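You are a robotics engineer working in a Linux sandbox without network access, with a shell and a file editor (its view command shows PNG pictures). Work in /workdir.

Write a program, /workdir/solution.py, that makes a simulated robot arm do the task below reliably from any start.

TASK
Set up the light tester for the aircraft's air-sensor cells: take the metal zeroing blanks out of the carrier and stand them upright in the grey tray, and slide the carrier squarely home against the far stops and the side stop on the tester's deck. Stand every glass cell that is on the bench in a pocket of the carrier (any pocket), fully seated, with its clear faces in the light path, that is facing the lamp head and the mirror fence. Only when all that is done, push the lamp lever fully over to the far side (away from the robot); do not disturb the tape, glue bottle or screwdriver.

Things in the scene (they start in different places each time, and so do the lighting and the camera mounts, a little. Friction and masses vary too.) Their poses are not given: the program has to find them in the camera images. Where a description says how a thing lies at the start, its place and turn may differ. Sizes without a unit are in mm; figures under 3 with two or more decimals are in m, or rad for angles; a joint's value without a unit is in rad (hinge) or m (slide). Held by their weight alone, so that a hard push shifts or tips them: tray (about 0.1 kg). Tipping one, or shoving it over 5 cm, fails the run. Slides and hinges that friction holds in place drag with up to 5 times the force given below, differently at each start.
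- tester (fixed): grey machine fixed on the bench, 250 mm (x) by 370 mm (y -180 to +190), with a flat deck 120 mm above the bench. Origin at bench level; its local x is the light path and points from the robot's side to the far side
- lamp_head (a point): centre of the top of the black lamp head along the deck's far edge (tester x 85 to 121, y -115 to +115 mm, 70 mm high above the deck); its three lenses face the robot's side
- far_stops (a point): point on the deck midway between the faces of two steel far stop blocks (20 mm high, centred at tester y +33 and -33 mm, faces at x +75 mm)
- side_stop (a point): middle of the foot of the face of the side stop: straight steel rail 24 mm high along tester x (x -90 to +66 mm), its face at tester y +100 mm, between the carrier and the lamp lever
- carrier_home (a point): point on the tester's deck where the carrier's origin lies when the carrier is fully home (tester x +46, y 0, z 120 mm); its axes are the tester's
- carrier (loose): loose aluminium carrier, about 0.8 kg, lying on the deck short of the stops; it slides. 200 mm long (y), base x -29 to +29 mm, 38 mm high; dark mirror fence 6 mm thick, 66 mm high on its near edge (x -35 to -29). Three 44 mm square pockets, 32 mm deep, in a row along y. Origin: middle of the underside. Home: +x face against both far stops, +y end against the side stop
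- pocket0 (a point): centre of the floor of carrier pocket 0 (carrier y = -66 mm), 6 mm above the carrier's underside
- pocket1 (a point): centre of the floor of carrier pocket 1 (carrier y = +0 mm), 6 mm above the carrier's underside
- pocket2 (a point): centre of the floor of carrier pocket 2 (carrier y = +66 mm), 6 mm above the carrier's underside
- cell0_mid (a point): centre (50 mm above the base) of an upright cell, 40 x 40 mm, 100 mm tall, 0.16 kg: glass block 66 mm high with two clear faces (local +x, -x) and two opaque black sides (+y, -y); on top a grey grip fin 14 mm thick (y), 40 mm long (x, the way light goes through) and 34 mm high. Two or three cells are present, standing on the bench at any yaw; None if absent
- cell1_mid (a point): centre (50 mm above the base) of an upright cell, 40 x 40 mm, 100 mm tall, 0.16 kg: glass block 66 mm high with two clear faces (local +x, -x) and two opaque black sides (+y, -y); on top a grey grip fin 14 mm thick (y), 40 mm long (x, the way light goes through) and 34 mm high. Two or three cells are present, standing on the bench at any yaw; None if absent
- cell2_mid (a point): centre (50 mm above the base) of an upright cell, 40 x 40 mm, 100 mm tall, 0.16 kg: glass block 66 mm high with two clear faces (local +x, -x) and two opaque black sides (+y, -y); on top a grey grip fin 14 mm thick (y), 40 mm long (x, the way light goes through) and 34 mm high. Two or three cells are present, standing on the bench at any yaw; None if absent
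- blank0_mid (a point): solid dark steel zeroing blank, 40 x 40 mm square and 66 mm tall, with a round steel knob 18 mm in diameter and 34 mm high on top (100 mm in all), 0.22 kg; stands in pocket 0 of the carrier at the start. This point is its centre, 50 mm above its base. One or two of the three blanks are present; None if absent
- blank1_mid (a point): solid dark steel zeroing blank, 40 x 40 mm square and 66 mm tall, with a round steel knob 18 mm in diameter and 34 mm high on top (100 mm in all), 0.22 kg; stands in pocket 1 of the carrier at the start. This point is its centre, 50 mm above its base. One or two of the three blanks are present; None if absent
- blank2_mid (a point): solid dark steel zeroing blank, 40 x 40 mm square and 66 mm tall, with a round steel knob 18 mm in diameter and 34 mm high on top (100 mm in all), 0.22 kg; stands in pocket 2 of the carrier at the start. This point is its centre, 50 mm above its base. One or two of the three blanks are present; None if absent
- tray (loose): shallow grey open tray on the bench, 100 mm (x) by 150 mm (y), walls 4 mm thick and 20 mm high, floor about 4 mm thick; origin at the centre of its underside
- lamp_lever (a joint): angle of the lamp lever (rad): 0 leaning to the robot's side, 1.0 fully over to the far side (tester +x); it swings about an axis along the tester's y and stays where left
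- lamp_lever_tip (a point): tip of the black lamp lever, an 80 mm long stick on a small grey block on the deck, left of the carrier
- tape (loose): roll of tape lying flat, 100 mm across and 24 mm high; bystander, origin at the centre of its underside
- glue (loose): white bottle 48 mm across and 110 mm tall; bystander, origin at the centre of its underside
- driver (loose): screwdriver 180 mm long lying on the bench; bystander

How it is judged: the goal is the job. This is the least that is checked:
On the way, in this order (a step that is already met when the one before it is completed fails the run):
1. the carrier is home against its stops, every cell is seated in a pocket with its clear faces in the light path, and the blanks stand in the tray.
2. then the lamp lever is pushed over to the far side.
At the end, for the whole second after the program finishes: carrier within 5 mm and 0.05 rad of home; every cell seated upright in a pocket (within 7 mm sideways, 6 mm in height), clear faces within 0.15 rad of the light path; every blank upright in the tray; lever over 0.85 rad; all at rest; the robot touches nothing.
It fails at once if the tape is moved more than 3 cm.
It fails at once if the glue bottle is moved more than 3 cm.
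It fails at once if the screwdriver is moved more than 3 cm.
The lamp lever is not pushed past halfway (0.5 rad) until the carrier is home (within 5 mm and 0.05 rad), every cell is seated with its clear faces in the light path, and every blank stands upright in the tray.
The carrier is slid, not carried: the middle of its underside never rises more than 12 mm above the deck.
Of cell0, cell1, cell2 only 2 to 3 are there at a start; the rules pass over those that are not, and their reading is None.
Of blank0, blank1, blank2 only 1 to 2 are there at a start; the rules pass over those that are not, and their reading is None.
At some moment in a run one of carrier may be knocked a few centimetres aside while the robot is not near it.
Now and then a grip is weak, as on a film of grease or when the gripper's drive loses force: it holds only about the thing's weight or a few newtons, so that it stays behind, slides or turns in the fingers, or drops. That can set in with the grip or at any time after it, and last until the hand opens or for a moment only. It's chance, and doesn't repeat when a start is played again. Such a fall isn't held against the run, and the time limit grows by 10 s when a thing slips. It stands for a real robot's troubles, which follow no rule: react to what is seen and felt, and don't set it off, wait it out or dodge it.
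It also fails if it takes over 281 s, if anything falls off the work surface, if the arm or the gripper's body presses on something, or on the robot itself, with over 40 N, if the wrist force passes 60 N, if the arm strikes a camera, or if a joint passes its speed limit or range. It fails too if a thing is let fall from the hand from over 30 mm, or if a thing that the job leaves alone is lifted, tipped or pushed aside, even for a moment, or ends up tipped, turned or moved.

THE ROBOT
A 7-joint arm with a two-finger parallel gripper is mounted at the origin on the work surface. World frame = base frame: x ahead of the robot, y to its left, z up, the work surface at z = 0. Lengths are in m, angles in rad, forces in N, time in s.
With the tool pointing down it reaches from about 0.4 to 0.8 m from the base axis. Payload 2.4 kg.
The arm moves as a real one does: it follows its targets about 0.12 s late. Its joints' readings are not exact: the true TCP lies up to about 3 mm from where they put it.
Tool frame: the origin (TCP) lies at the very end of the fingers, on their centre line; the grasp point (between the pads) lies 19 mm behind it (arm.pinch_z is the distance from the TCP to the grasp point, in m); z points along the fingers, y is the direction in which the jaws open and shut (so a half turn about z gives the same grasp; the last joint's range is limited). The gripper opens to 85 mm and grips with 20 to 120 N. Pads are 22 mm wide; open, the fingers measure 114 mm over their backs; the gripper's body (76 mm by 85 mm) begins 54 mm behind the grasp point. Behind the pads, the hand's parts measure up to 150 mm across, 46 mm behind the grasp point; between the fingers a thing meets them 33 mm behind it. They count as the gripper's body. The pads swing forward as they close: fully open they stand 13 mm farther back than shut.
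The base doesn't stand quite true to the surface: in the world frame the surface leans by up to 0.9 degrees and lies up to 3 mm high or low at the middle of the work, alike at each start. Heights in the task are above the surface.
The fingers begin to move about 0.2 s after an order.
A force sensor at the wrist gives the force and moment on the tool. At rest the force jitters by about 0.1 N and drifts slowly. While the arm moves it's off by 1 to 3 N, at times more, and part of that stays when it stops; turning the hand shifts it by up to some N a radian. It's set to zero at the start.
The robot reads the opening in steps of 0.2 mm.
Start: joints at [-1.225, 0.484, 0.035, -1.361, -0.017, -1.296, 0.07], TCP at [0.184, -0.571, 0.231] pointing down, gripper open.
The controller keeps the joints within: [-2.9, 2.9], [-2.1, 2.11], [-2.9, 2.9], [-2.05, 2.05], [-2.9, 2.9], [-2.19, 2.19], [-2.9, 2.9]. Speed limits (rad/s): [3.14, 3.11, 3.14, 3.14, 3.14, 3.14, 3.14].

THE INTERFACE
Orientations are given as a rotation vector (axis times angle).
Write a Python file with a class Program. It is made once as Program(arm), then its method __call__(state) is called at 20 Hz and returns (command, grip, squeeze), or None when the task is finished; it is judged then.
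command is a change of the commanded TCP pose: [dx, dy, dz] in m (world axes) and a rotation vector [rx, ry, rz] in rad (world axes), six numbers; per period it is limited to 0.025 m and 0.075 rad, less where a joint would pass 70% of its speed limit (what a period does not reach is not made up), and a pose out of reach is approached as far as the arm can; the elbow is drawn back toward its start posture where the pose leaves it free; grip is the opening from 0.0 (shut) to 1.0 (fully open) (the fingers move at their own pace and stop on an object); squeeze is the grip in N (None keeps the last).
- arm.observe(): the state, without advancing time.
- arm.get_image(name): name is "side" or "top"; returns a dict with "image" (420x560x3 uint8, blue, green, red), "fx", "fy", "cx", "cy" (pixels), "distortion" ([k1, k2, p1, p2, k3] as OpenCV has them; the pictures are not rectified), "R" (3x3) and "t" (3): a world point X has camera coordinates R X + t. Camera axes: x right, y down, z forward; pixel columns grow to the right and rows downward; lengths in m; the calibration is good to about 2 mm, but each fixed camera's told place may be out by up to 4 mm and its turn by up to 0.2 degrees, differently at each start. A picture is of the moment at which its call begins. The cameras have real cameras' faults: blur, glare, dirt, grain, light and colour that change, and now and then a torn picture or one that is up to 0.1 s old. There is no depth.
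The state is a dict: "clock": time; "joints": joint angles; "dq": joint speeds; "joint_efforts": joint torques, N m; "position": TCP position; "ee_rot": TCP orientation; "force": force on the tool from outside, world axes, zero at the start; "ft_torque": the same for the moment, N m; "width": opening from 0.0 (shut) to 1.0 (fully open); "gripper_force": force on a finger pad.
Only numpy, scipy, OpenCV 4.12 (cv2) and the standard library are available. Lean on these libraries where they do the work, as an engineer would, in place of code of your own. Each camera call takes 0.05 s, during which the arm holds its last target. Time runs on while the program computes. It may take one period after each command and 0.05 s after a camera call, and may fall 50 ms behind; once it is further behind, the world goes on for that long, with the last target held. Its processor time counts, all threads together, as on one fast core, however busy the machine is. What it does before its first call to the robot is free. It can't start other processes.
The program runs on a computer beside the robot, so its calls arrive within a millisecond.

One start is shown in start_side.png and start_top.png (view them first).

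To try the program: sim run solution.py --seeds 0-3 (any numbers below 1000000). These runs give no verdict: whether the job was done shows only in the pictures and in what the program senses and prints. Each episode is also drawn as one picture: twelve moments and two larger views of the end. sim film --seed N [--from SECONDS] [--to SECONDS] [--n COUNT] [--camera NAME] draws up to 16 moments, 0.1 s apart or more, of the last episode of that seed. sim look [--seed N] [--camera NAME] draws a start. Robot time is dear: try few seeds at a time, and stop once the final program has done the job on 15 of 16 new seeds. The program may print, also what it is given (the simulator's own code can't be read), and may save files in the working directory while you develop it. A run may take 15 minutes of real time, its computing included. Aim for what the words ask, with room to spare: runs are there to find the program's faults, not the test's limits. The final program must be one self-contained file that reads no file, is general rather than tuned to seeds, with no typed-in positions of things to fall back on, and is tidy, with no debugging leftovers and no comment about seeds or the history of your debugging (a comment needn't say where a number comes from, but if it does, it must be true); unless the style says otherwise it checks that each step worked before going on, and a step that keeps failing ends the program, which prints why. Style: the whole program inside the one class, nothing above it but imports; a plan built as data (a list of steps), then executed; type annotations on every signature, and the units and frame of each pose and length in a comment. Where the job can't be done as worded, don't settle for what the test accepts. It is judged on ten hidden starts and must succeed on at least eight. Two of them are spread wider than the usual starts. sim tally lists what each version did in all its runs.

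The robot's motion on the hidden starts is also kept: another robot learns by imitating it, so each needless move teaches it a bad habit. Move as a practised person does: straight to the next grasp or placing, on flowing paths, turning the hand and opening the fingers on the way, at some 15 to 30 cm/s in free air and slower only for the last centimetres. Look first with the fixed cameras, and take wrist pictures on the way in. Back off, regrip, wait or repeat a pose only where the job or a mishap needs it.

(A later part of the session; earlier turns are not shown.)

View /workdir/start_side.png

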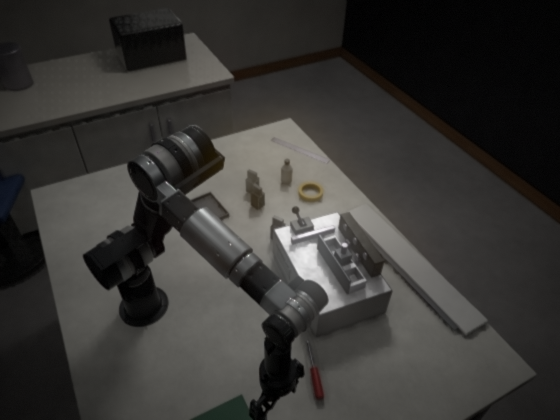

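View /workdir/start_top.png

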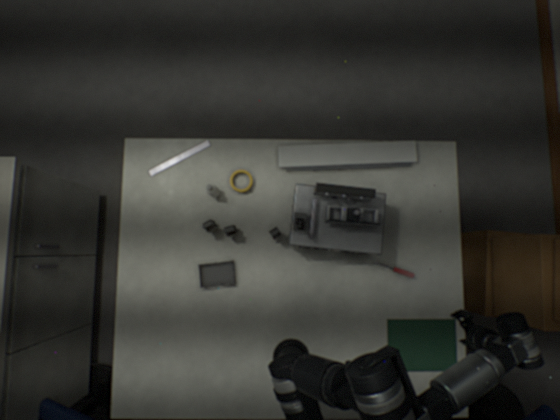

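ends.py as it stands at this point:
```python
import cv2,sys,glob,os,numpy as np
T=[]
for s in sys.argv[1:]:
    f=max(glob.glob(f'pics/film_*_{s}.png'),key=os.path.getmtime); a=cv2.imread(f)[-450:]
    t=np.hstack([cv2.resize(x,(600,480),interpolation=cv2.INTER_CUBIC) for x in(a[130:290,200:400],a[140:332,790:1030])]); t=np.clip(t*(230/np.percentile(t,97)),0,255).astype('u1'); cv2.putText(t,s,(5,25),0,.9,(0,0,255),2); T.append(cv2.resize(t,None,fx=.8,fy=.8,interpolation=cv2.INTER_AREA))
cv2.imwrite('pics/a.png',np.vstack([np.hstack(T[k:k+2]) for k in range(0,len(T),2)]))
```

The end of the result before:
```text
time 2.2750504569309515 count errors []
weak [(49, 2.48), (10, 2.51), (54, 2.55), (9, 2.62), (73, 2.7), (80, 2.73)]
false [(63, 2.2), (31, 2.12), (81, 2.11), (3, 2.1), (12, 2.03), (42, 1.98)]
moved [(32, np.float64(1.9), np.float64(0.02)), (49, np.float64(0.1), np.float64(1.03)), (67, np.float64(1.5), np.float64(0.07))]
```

```bash
cd /workdir && sim run solution.py --seeds 400-407; python3 ends.py 400 401 402 403 404 405 406 407
```

View /workdir/pics/a.png

```text
seed 400: ran (59.84 s, 2.39 s of it while the program computed)
  peaks (forces smoothed over 0.04 s; joint_speed as a share of its limit): {'wrist_N': 16.08, 'joint_speed': 0.27}
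  printed:
    Done: blanks in the tray, cells seated, carrier home, lamp on.
seed 401: ran (55.22 s, 3.32 s of it while the program computed)
  peaks (forces smoothed over 0.04 s; joint_speed as a share of its limit): {'wrist_N': 17.87, 'joint_speed': 0.25}
  printed:
    37.1 s, seat_cell: the carrier has been knocked aside
    Done: blanks in the tray, cells seated, carrier home, lamp on.
seed 402: ran (40.15 s, 2.45 s of it while the program computed)
  peaks (forces smoothed over 0.04 s; joint_speed as a share of its limit): {'wrist_N': 16.82, 'joint_speed': 0.29}
  printed:
    Done: blanks in the tray, cells seated, carrier home, lamp on.
seed 403: ran (64.65 s, 4.4 s of it while the program computed)
  peaks (forces smoothed over 0.04 s; joint_speed as a share of its limit): {'wrist_N': 19.25, 'joint_speed': 0.25}
  printed:
    7.0 s, stand_in_tray: the blank slipped out of the fingers
    17.6 s, stand_in_tray: the blank slipped out of the fingers
    Done: blanks in the tray, cells seated, carrier home, lamp on.
seed 404: ran (54.38 s, 2.48 s of it while the program computed)
  peaks (forces smoothed over 0.04 s; joint_speed as a share of its limit): {'wrist_N': 15.09, 'joint_speed': 0.25}
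  printed:
    41.6 s, seat_cell: the cell slipped out of the fingers
    Done: blanks in the tray, cells seated, carrier home, lamp on.
seed 405: ran (51.03 s, 3.98 s of it while the program computed)
  peaks (forces smoothed over 0.04 s; joint_speed as a share of its limit): {'wrist_N': 17.41, 'joint_speed': 0.27}
  printed:
    Done: blanks in the tray, cells seated, carrier home, lamp on.
seed 406: ran (43.27 s, 2.47 s of it while the program computed)
  peaks (forces smoothed over 0.04 s; joint_speed as a share of its limit): {'wrist_N': 15.79, 'joint_speed': 0.28}
  printed:
    Done: blanks in the tray, cells seated, carrier home, lamp on.
seed 407: ran (54.92 s, 5.02 s of it while the program computed)
  peaks (forces smoothed over 0.04 s; joint_speed as a share of its limit): {'wrist_N': 15.07, 'joint_speed': 0.26}
  printed:
    Done: blanks in the tray, cells seated, carrier home, lamp on.
seed 400 drawn, picture: /workdir/pics/film_154_400.png
seed 401 drawn, picture: /workdir/pics/film_154_401.png
seed 402 drawn, picture: /workdir/pics/film_154_402.png
seed 403 drawn, picture: /workdir/pics/film_154_403.png
seed 404 drawn, picture: /workdir/pics/film_154_404.png
seed 405 drawn, picture: /workdir/pics/film_154_405.png
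seed 406 drawn, picture: /workdir/pics/film_154_406.png
seed 407 drawn, picture: /workdir/pics/film_154_407.png
8 run
```

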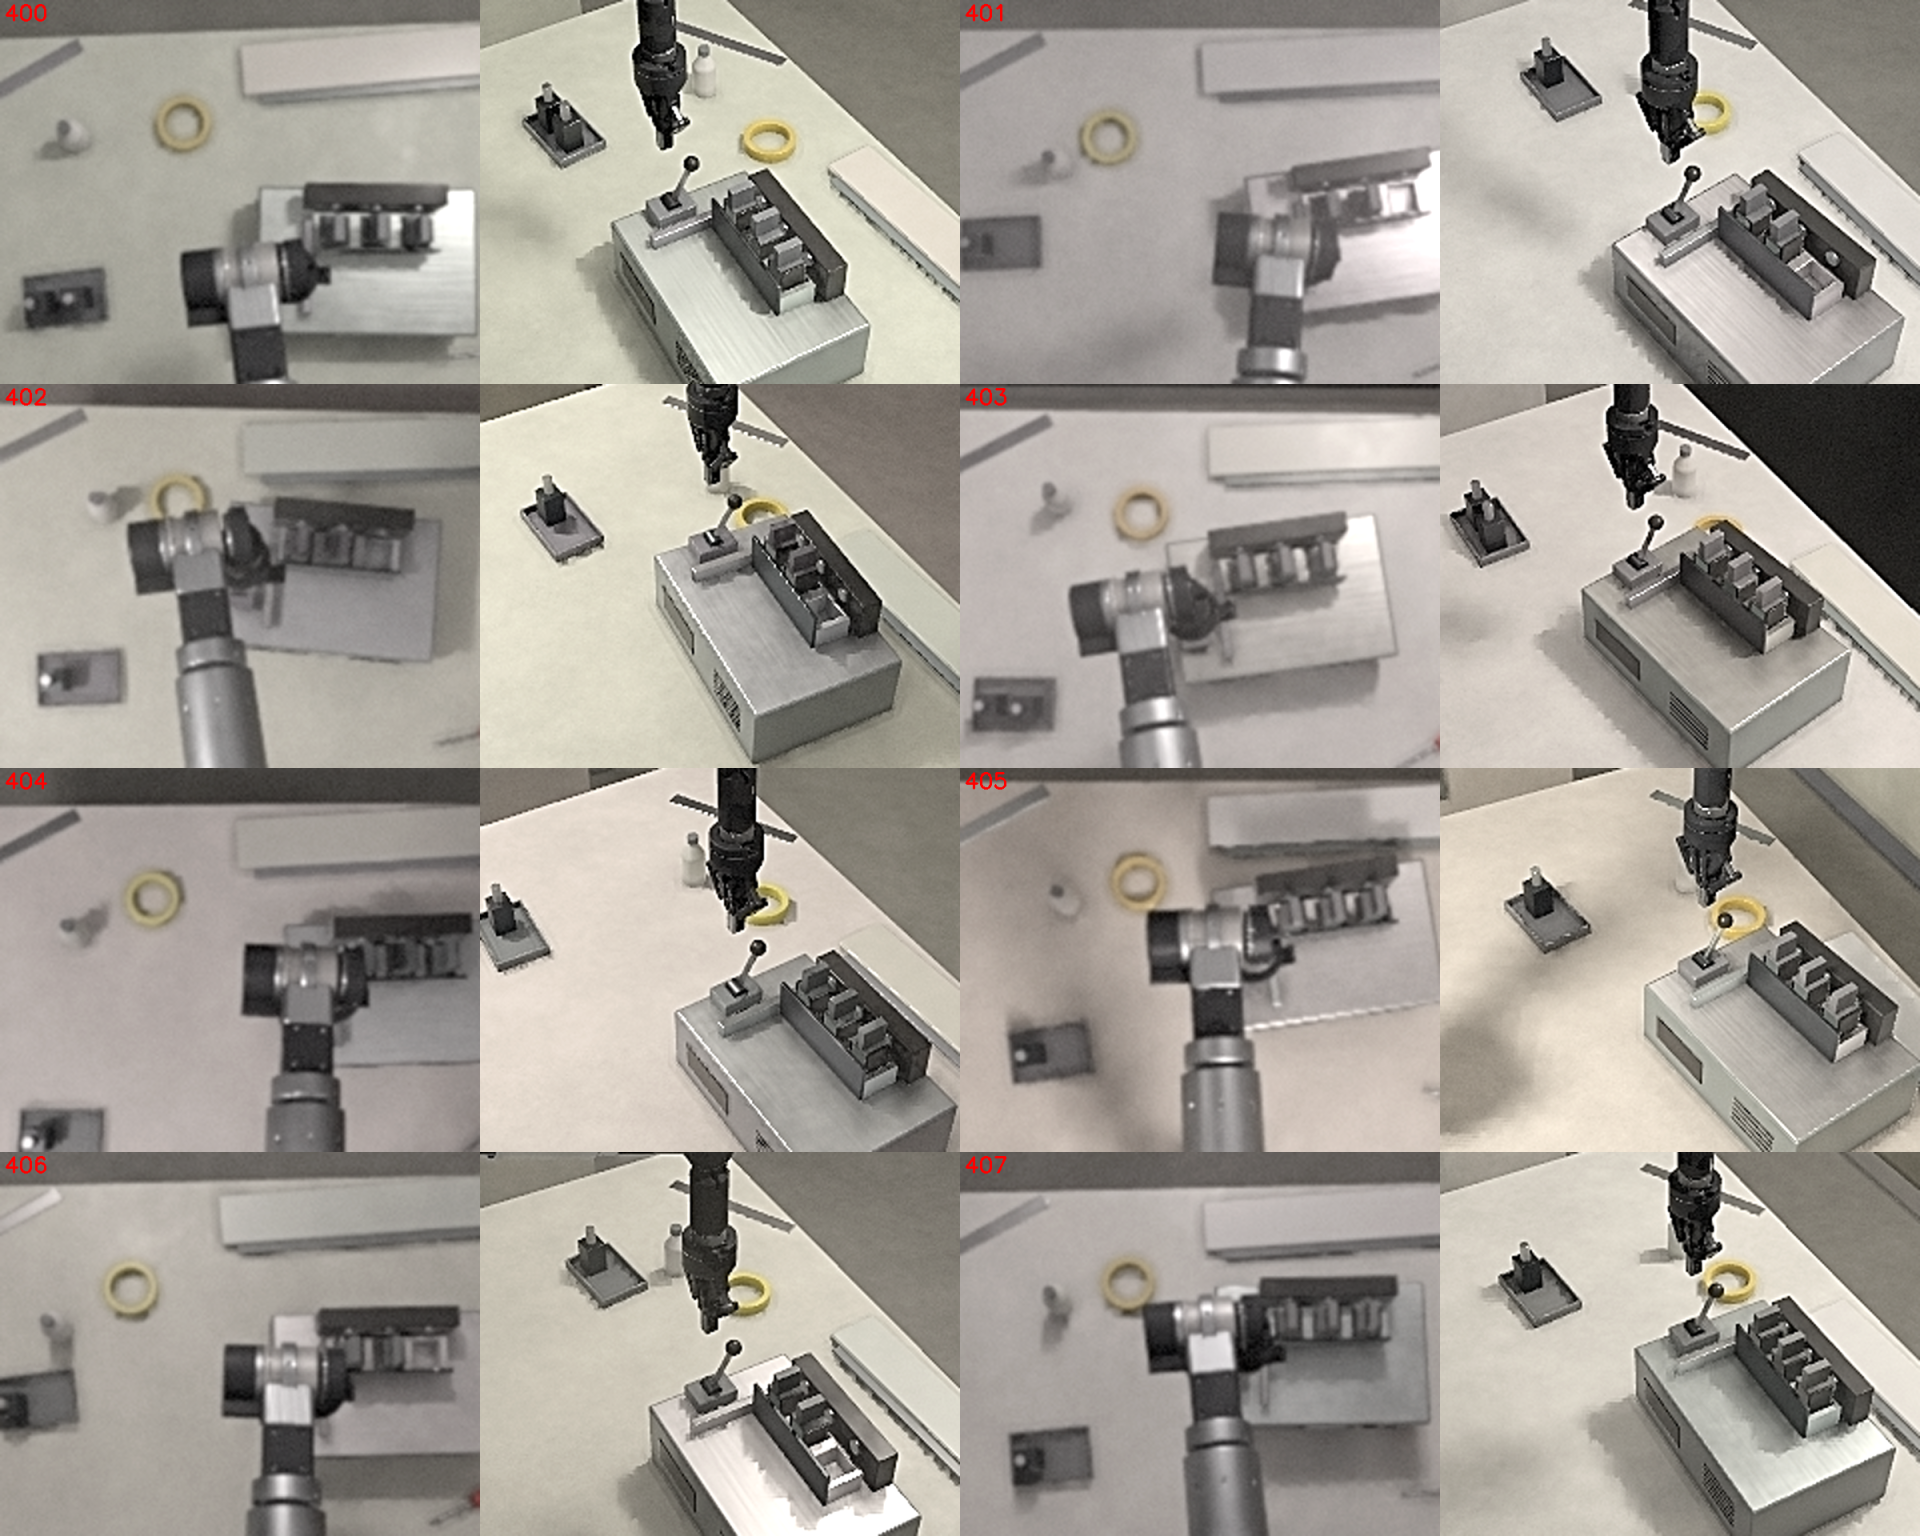

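```bash
cd /workdir && sim run solution.py --seeds 408-415; python3 ends.py 408 409 410 411 412 413 414 415; sim tally
```

View /workdir/pics/a.png

```text
seed 408: ran (56.08 s, 3.58 s of it while the program computed)
  peaks (forces smoothed over 0.04 s; joint_speed as a share of its limit): {'wrist_N': 16.14, 'joint_speed': 0.39}
  printed:
    Done: blanks in the tray, cells seated, carrier home, lamp on.
seed 409: ran (50.44 s, 2.94 s of it while the program computed)
  peaks (forces smoothed over 0.04 s; joint_speed as a share of its limit): {'wrist_N': 15.17, 'joint_speed': 0.25}
  printed:
    Done: blanks in the tray, cells seated, carrier home, lamp on.
seed 410: ran (49.66 s, 2.41 s of it while the program computed)
  peaks (forces smoothed over 0.04 s; joint_speed as a share of its limit): {'wrist_N': 15.43, 'joint_speed': 0.26}
  printed:
    Done: blanks in the tray, cells seated, carrier home, lamp on.
seed 411: stopped at 21.62 s: the force at the wrist passed 60 N (21.62 s, 2.66 s of it while the program computed)
  peaks (forces smoothed over 0.04 s; joint_speed as a share of its limit): {'wrist_N': 61.92, 'joint_speed': 0.3}
  printed:
    21.6 s, pick_up: the hand ran into something
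seed 412: ran (41.77 s, 3.42 s of it while the program computed)
  peaks (forces smoothed over 0.04 s; joint_speed as a share of its limit): {'wrist_N': 15.73, 'joint_speed': 0.21}
  printed:
    6.8 s, stand_in_tray: the blank slipped out of the fingers
    Done: blanks in the tray, cells seated, carrier home, lamp on.
seed 413: ran (52.38 s, 2.67 s of it while the program computed)
  peaks (forces smoothed over 0.04 s; joint_speed as a share of its limit): {'wrist_N': 16.27, 'joint_speed': 0.21}
  printed:
    6.9 s, stand_in_tray: the blank slipped out of the fingers
    Done: blanks in the tray, cells seated, carrier home, lamp on.
seed 414: ran (53.28 s, 3.48 s of it while the program computed)
  peaks (forces smoothed over 0.04 s; joint_speed as a share of its limit): {'wrist_N': 21.68, 'joint_speed': 0.38}
  printed:
    39.7 s, seat_cell: the cell slipped out of the fingers
    Done: blanks in the tray, cells seated, carrier home, lamp on.
seed 415: ran (58.85 s, 3.6 s of it while the program computed)
  peaks (forces smoothed over 0.04 s; joint_speed as a share of its limit): {'wrist_N': 19.06, 'joint_speed': 0.23}
  printed:
    Done: blanks in the tray, cells seated, carrier home, lamp on.
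seed 408 drawn, picture: /workdir/pics/film_162_408.png
seed 409 drawn, picture: /workdir/pics/film_162_409.png
seed 410 drawn, picture: /workdir/pics/film_162_410.png
seed 411 drawn, picture: /workdir/pics/film_162_411.png
seed 412 drawn, picture: /workdir/pics/film_162_412.png
seed 413 drawn, picture: /workdir/pics/film_162_413.png
seed 414 drawn, picture: /workdir/pics/film_162_414.png
seed 415 drawn, picture: /workdir/pics/film_162_415.png
8 run
versions 1-6: 89 runs
version 7, dev.py: 4 runs, on seeds 0-3; peak wrist force 21 N, highest fall 0 mm, largest shift of a thing to be left alone 0 mm
version 8, dev.py: 8 runs, on seeds 4-11; peak wrist force 20 N, highest fall 0 mm, largest shift of a thing to be left alone 0 mm
version 9, dev.py: 4 runs, on seeds 4-7; peak wrist force 19 N, highest fall 213 mm, largest shift of a thing to be left alone 0 mm
version 10, dev.py: 4 runs, on seeds 8-11; peak wrist force 61 N, highest fall 114 mm, largest shift of a thing to be left alone 0 mm
version 11, dev.py: 4 runs, on seeds 8-11; peak wrist force 16 N, highest fall 116 mm, largest shift of a thing to be left alone 0 mm
version 12, dev.py: 4 runs, on seeds 30-33; peak wrist force 24 N, highest fall 0 mm, largest shift of a thing to be left alone 0 mm
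version 13, dev.py: 4 runs, on seeds 4-7; peak wrist force 45 N, highest fall 213 mm, largest shift of a thing to be left alone 2 mm
version 14, solution.py: 4 runs, on seeds 100-103; peak wrist force 19 N, highest fall 0 mm, largest shift of a thing to be left alone 0 mm
version 15, dev.py: 1 runs, on seeds 101; peak wrist force 16 N, highest fall 0 mm, largest shift of a thing to be left alone 0 mm
version 16, dev.py: 4 runs, on seeds 101-104; peak wrist force 19 N, highest fall 0 mm, largest shift of a thing to be left alone 0 mm
version 17, solution.py: 16 runs, on seeds 200-215; peak wrist force 30 N, highest fall 0 mm, largest shift of a thing to be left alone 0 mm
version 18, solution.py as it stands: 16 runs, on seeds 400-415; peak wrist force 62 N, highest fall 0 mm, largest shift of a thing to be left alone 0 mm
```

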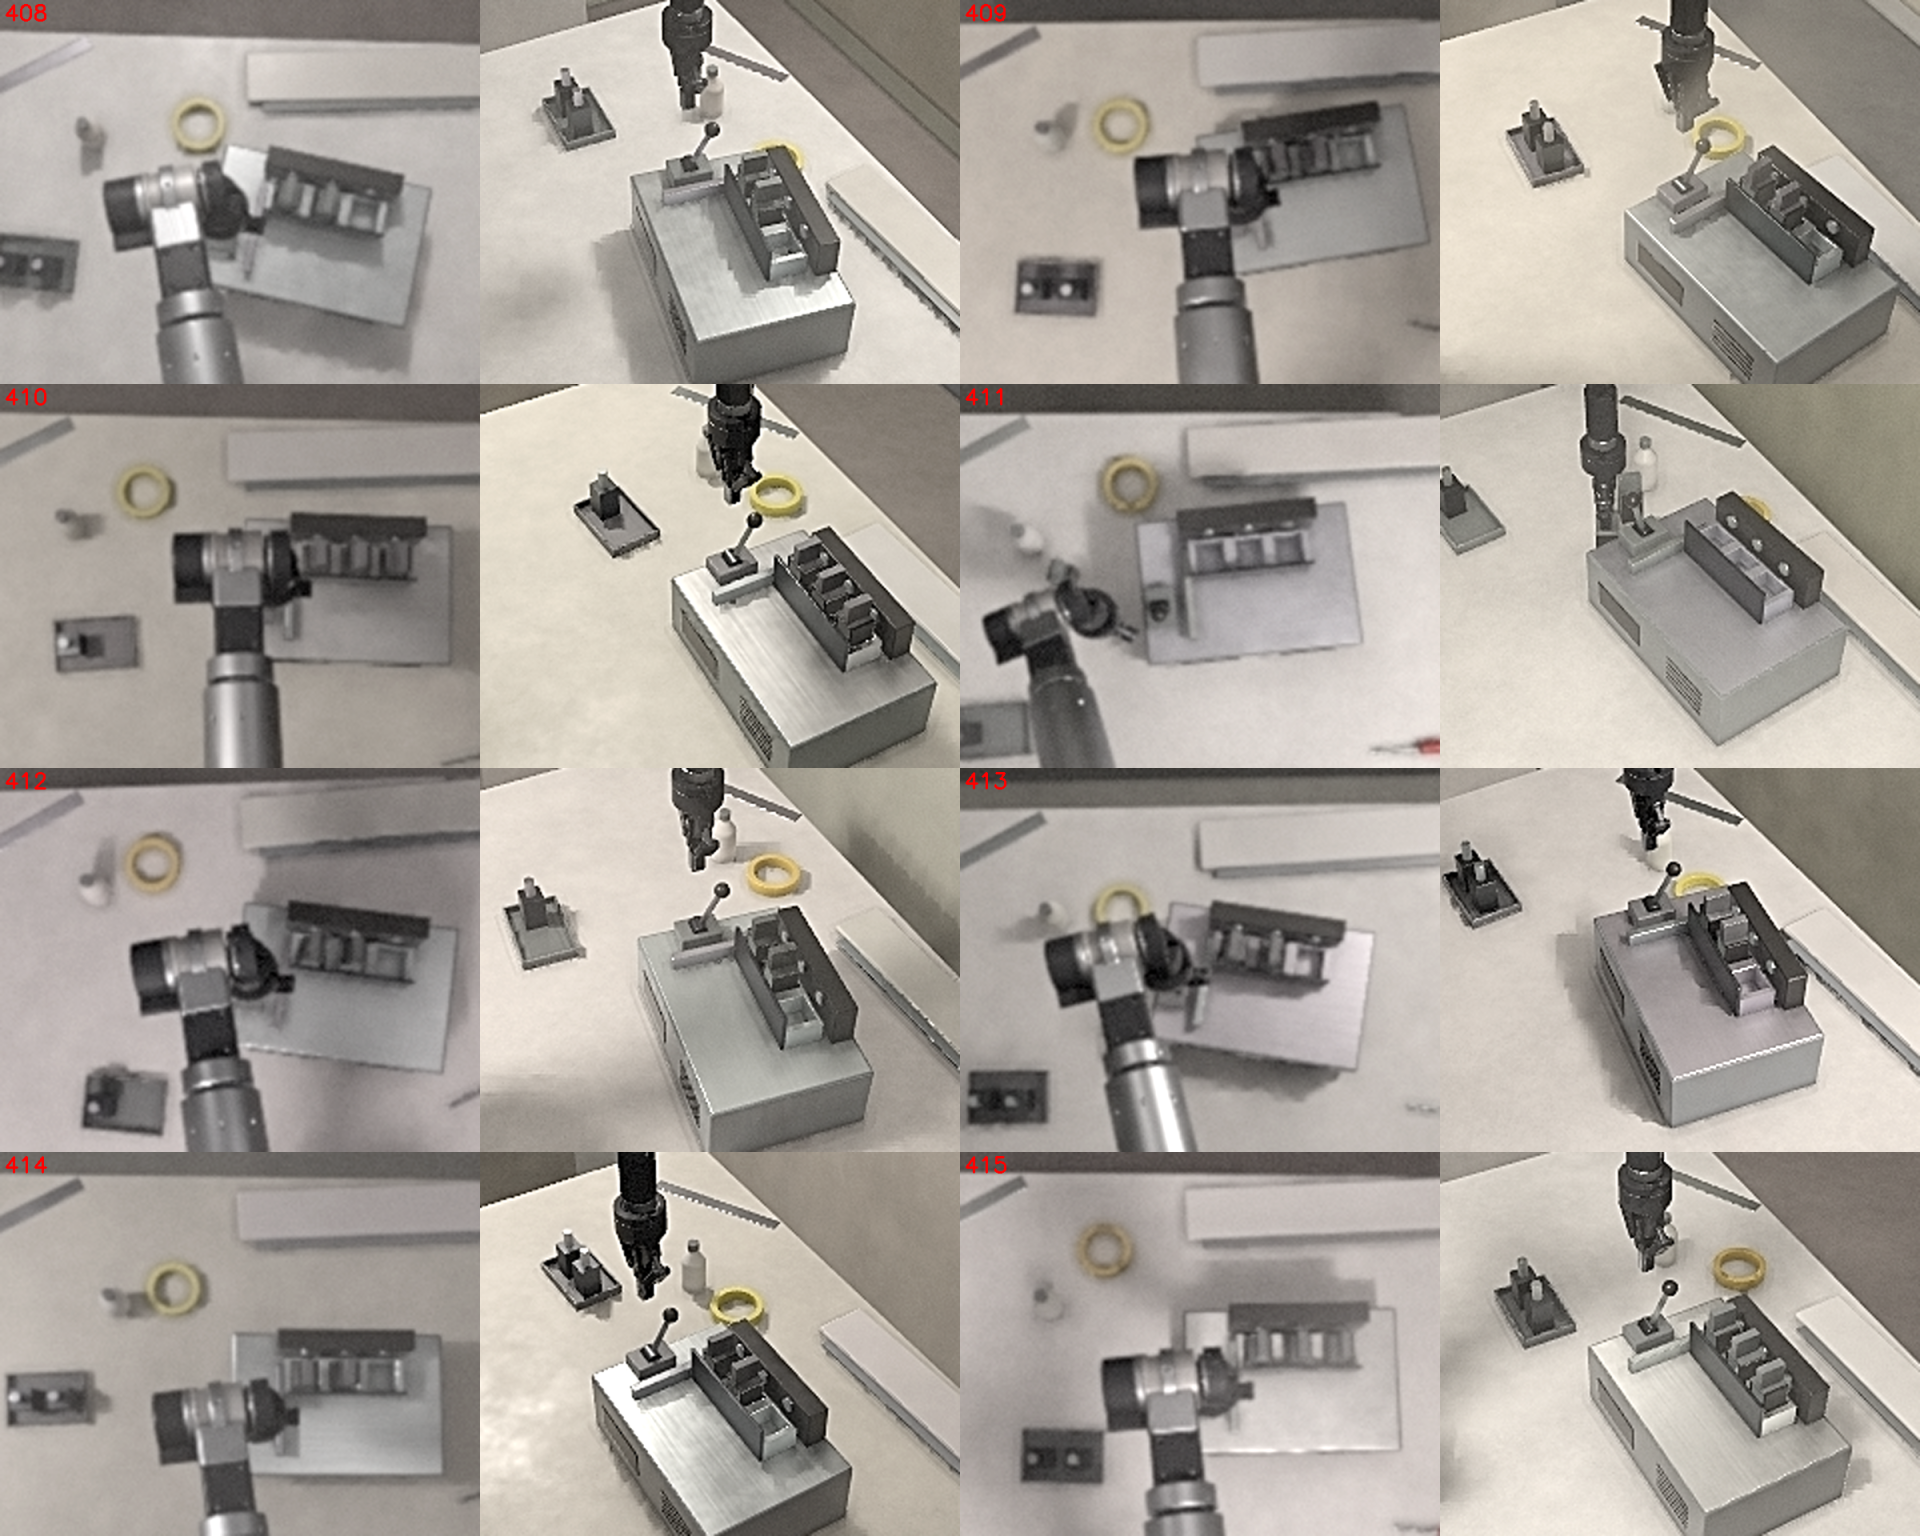

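```bash
cd /workdir && python3 - <<'E'
import subprocess,cv2,numpy as np
T=[]
for s in (401,402,406,408,409,412,413,414,411):
    f=subprocess.run(f'sim look --seed {s} --camera top',shell=True,capture_output=True,text=True).stdout.split()[-1]
    a=cv2.imread(f); a=cv2.resize(a,(560,420))[130:330,140:440]; a=cv2.resize(np.clip(a*(230/np.percentile(a,97)),0,255).astype('u1'),None,fx=2,fy=2,interpolation=cv2.INTER_CUBIC); cv2.putText(a,str(s),(5,25),0,.9,(0,0,255),2); T.append(a)
cv2.imwrite('pics/a.png',np.vstack([np.hstack(T[k:k+3]) for k in (0,3,6)]))
E
sim film --seed 411 --from 20.9 --to 21.6 --n 4 --camera side; cp $(ls -t pics/part_*_411.png | head -1) pics/b.png
```

View /workdir/pics/a.png

View /workdir/pics/film_162_411.png

```text
picture: /workdir/pics/part_5_411.png
```

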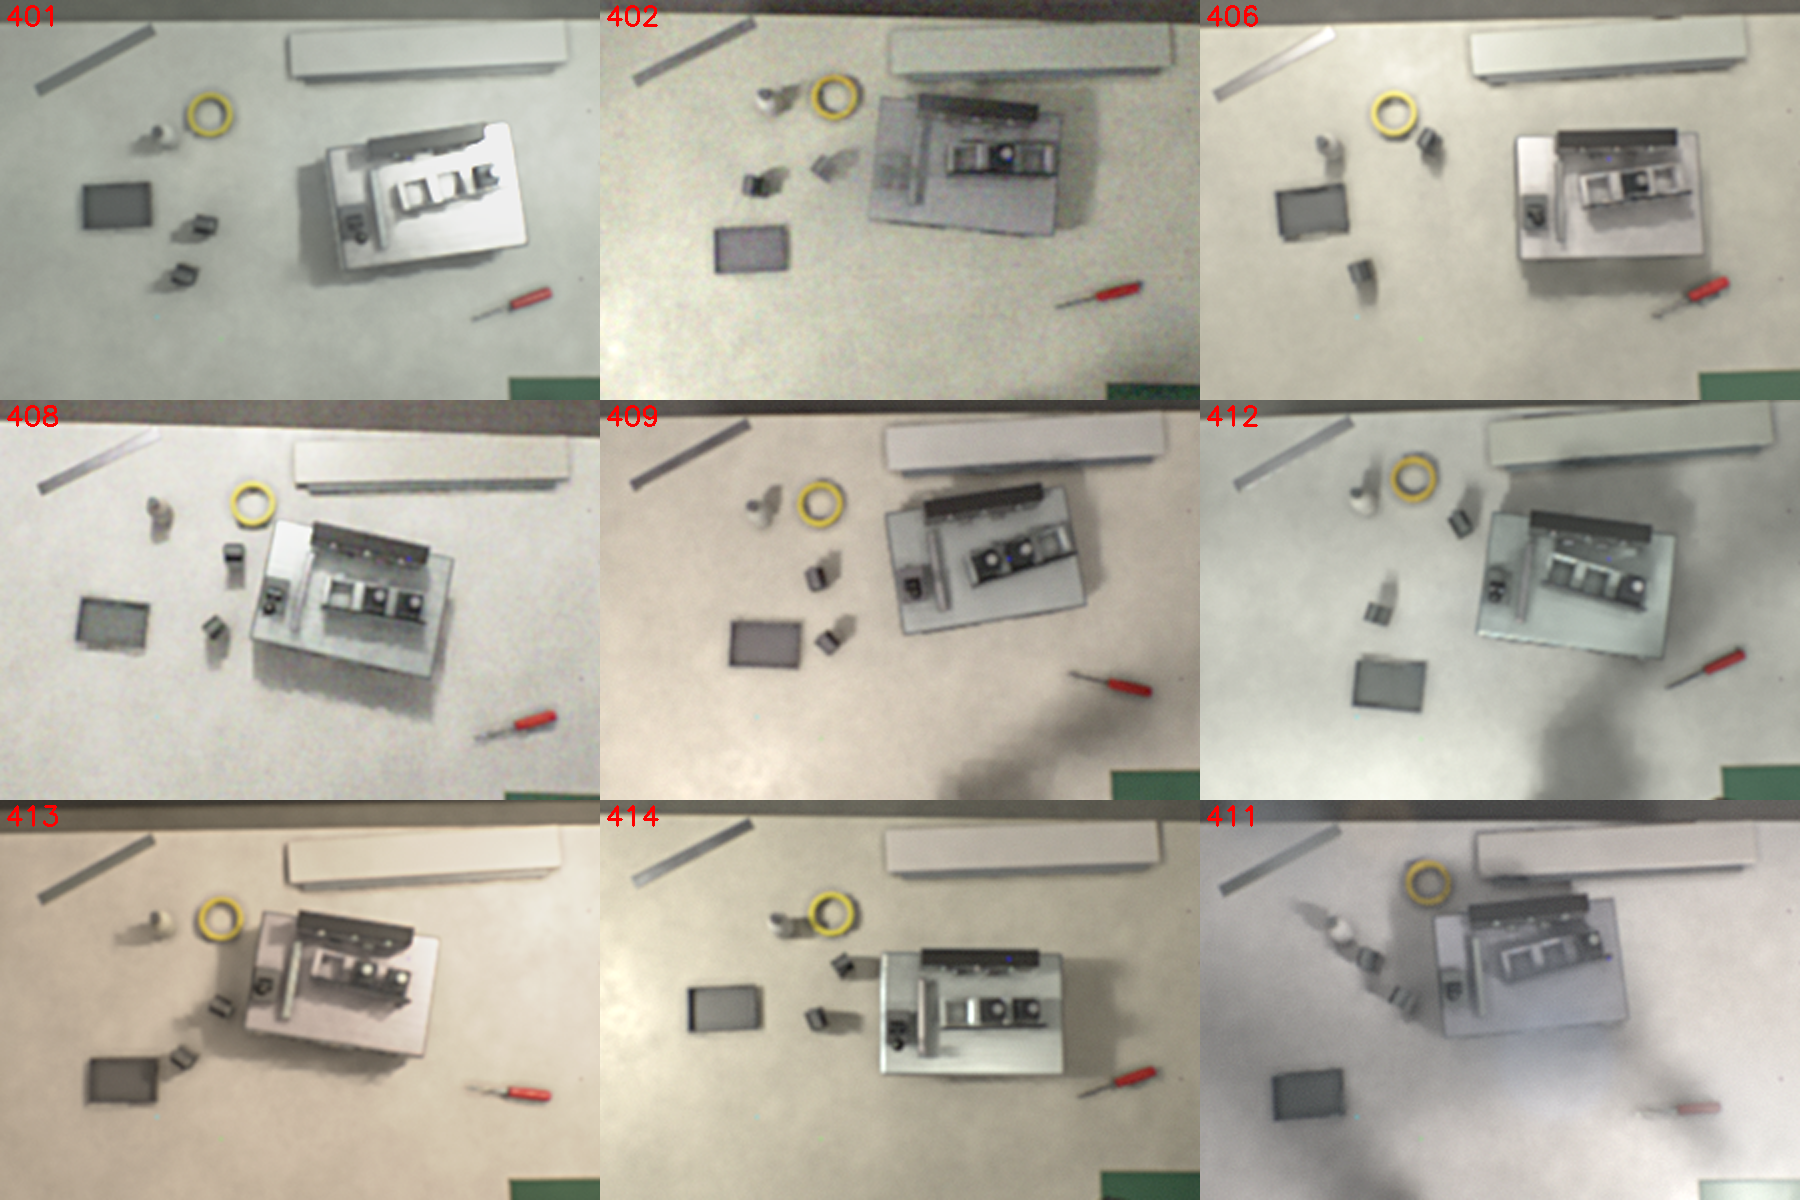

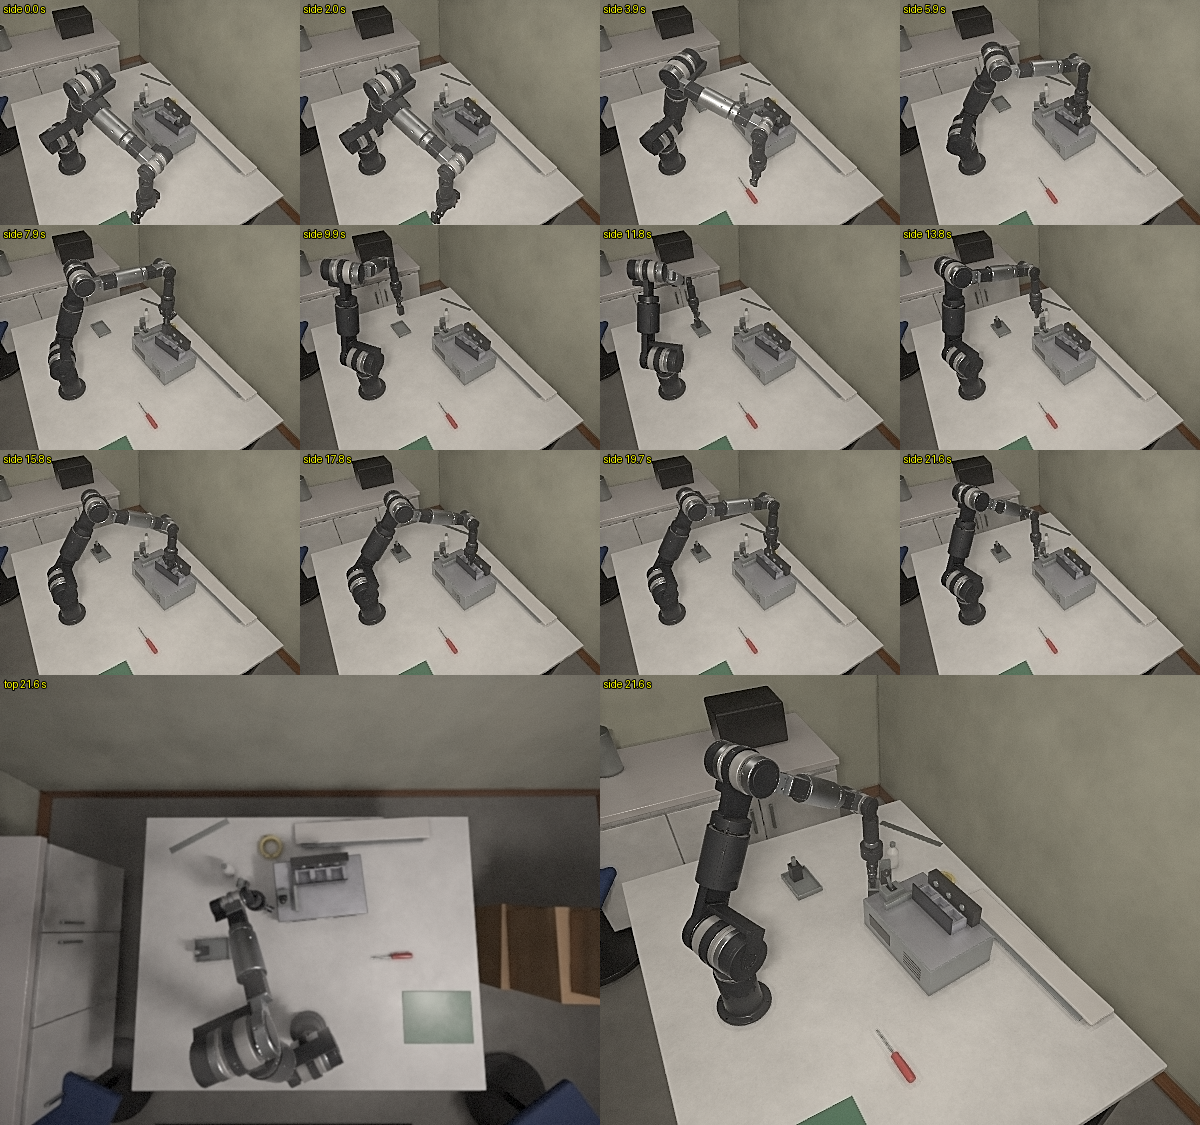

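```bash
cd /workdir && python3 - <<'E'
import ast
s=open('solution.py').read(); t=ast.parse(s)
print({type(n).__name__ for n in t.body}, len(s.splitlines()), max(map(len,s.splitlines())))
print('unannotated',[f.name for f in ast.walk(t) if isinstance(f,ast.FunctionDef) and (f.returns is None or any(a.annotation is None for a in f.args.args if a.arg!='self'))])
E
grep -n -i 'print(\|seed\|open(\|debug' solution.py; sim tally | tail -1
```

```text
{'ClassDef', 'Import', 'ImportFrom'} 1286 120
unannotated []
229:                print(f"{self.state['clock']:.1f} s, {name}: {mishap}")
231:                    print(f"Stopping: {name} has failed {self.TRIES} times.")
233:        print("Done: blanks in the tray, cells seated, carrier home, lamp on.")
426:        print("What was taken for a third cell is not one.")
547:            print(f"The {self.held} was set down without the ground being felt.")
version 18, solution.py as it stands: 16 runs, on seeds 400-415; peak wrist force 62 N, highest fall 0 mm, largest shift of a thing to be left alone 0 mm
```

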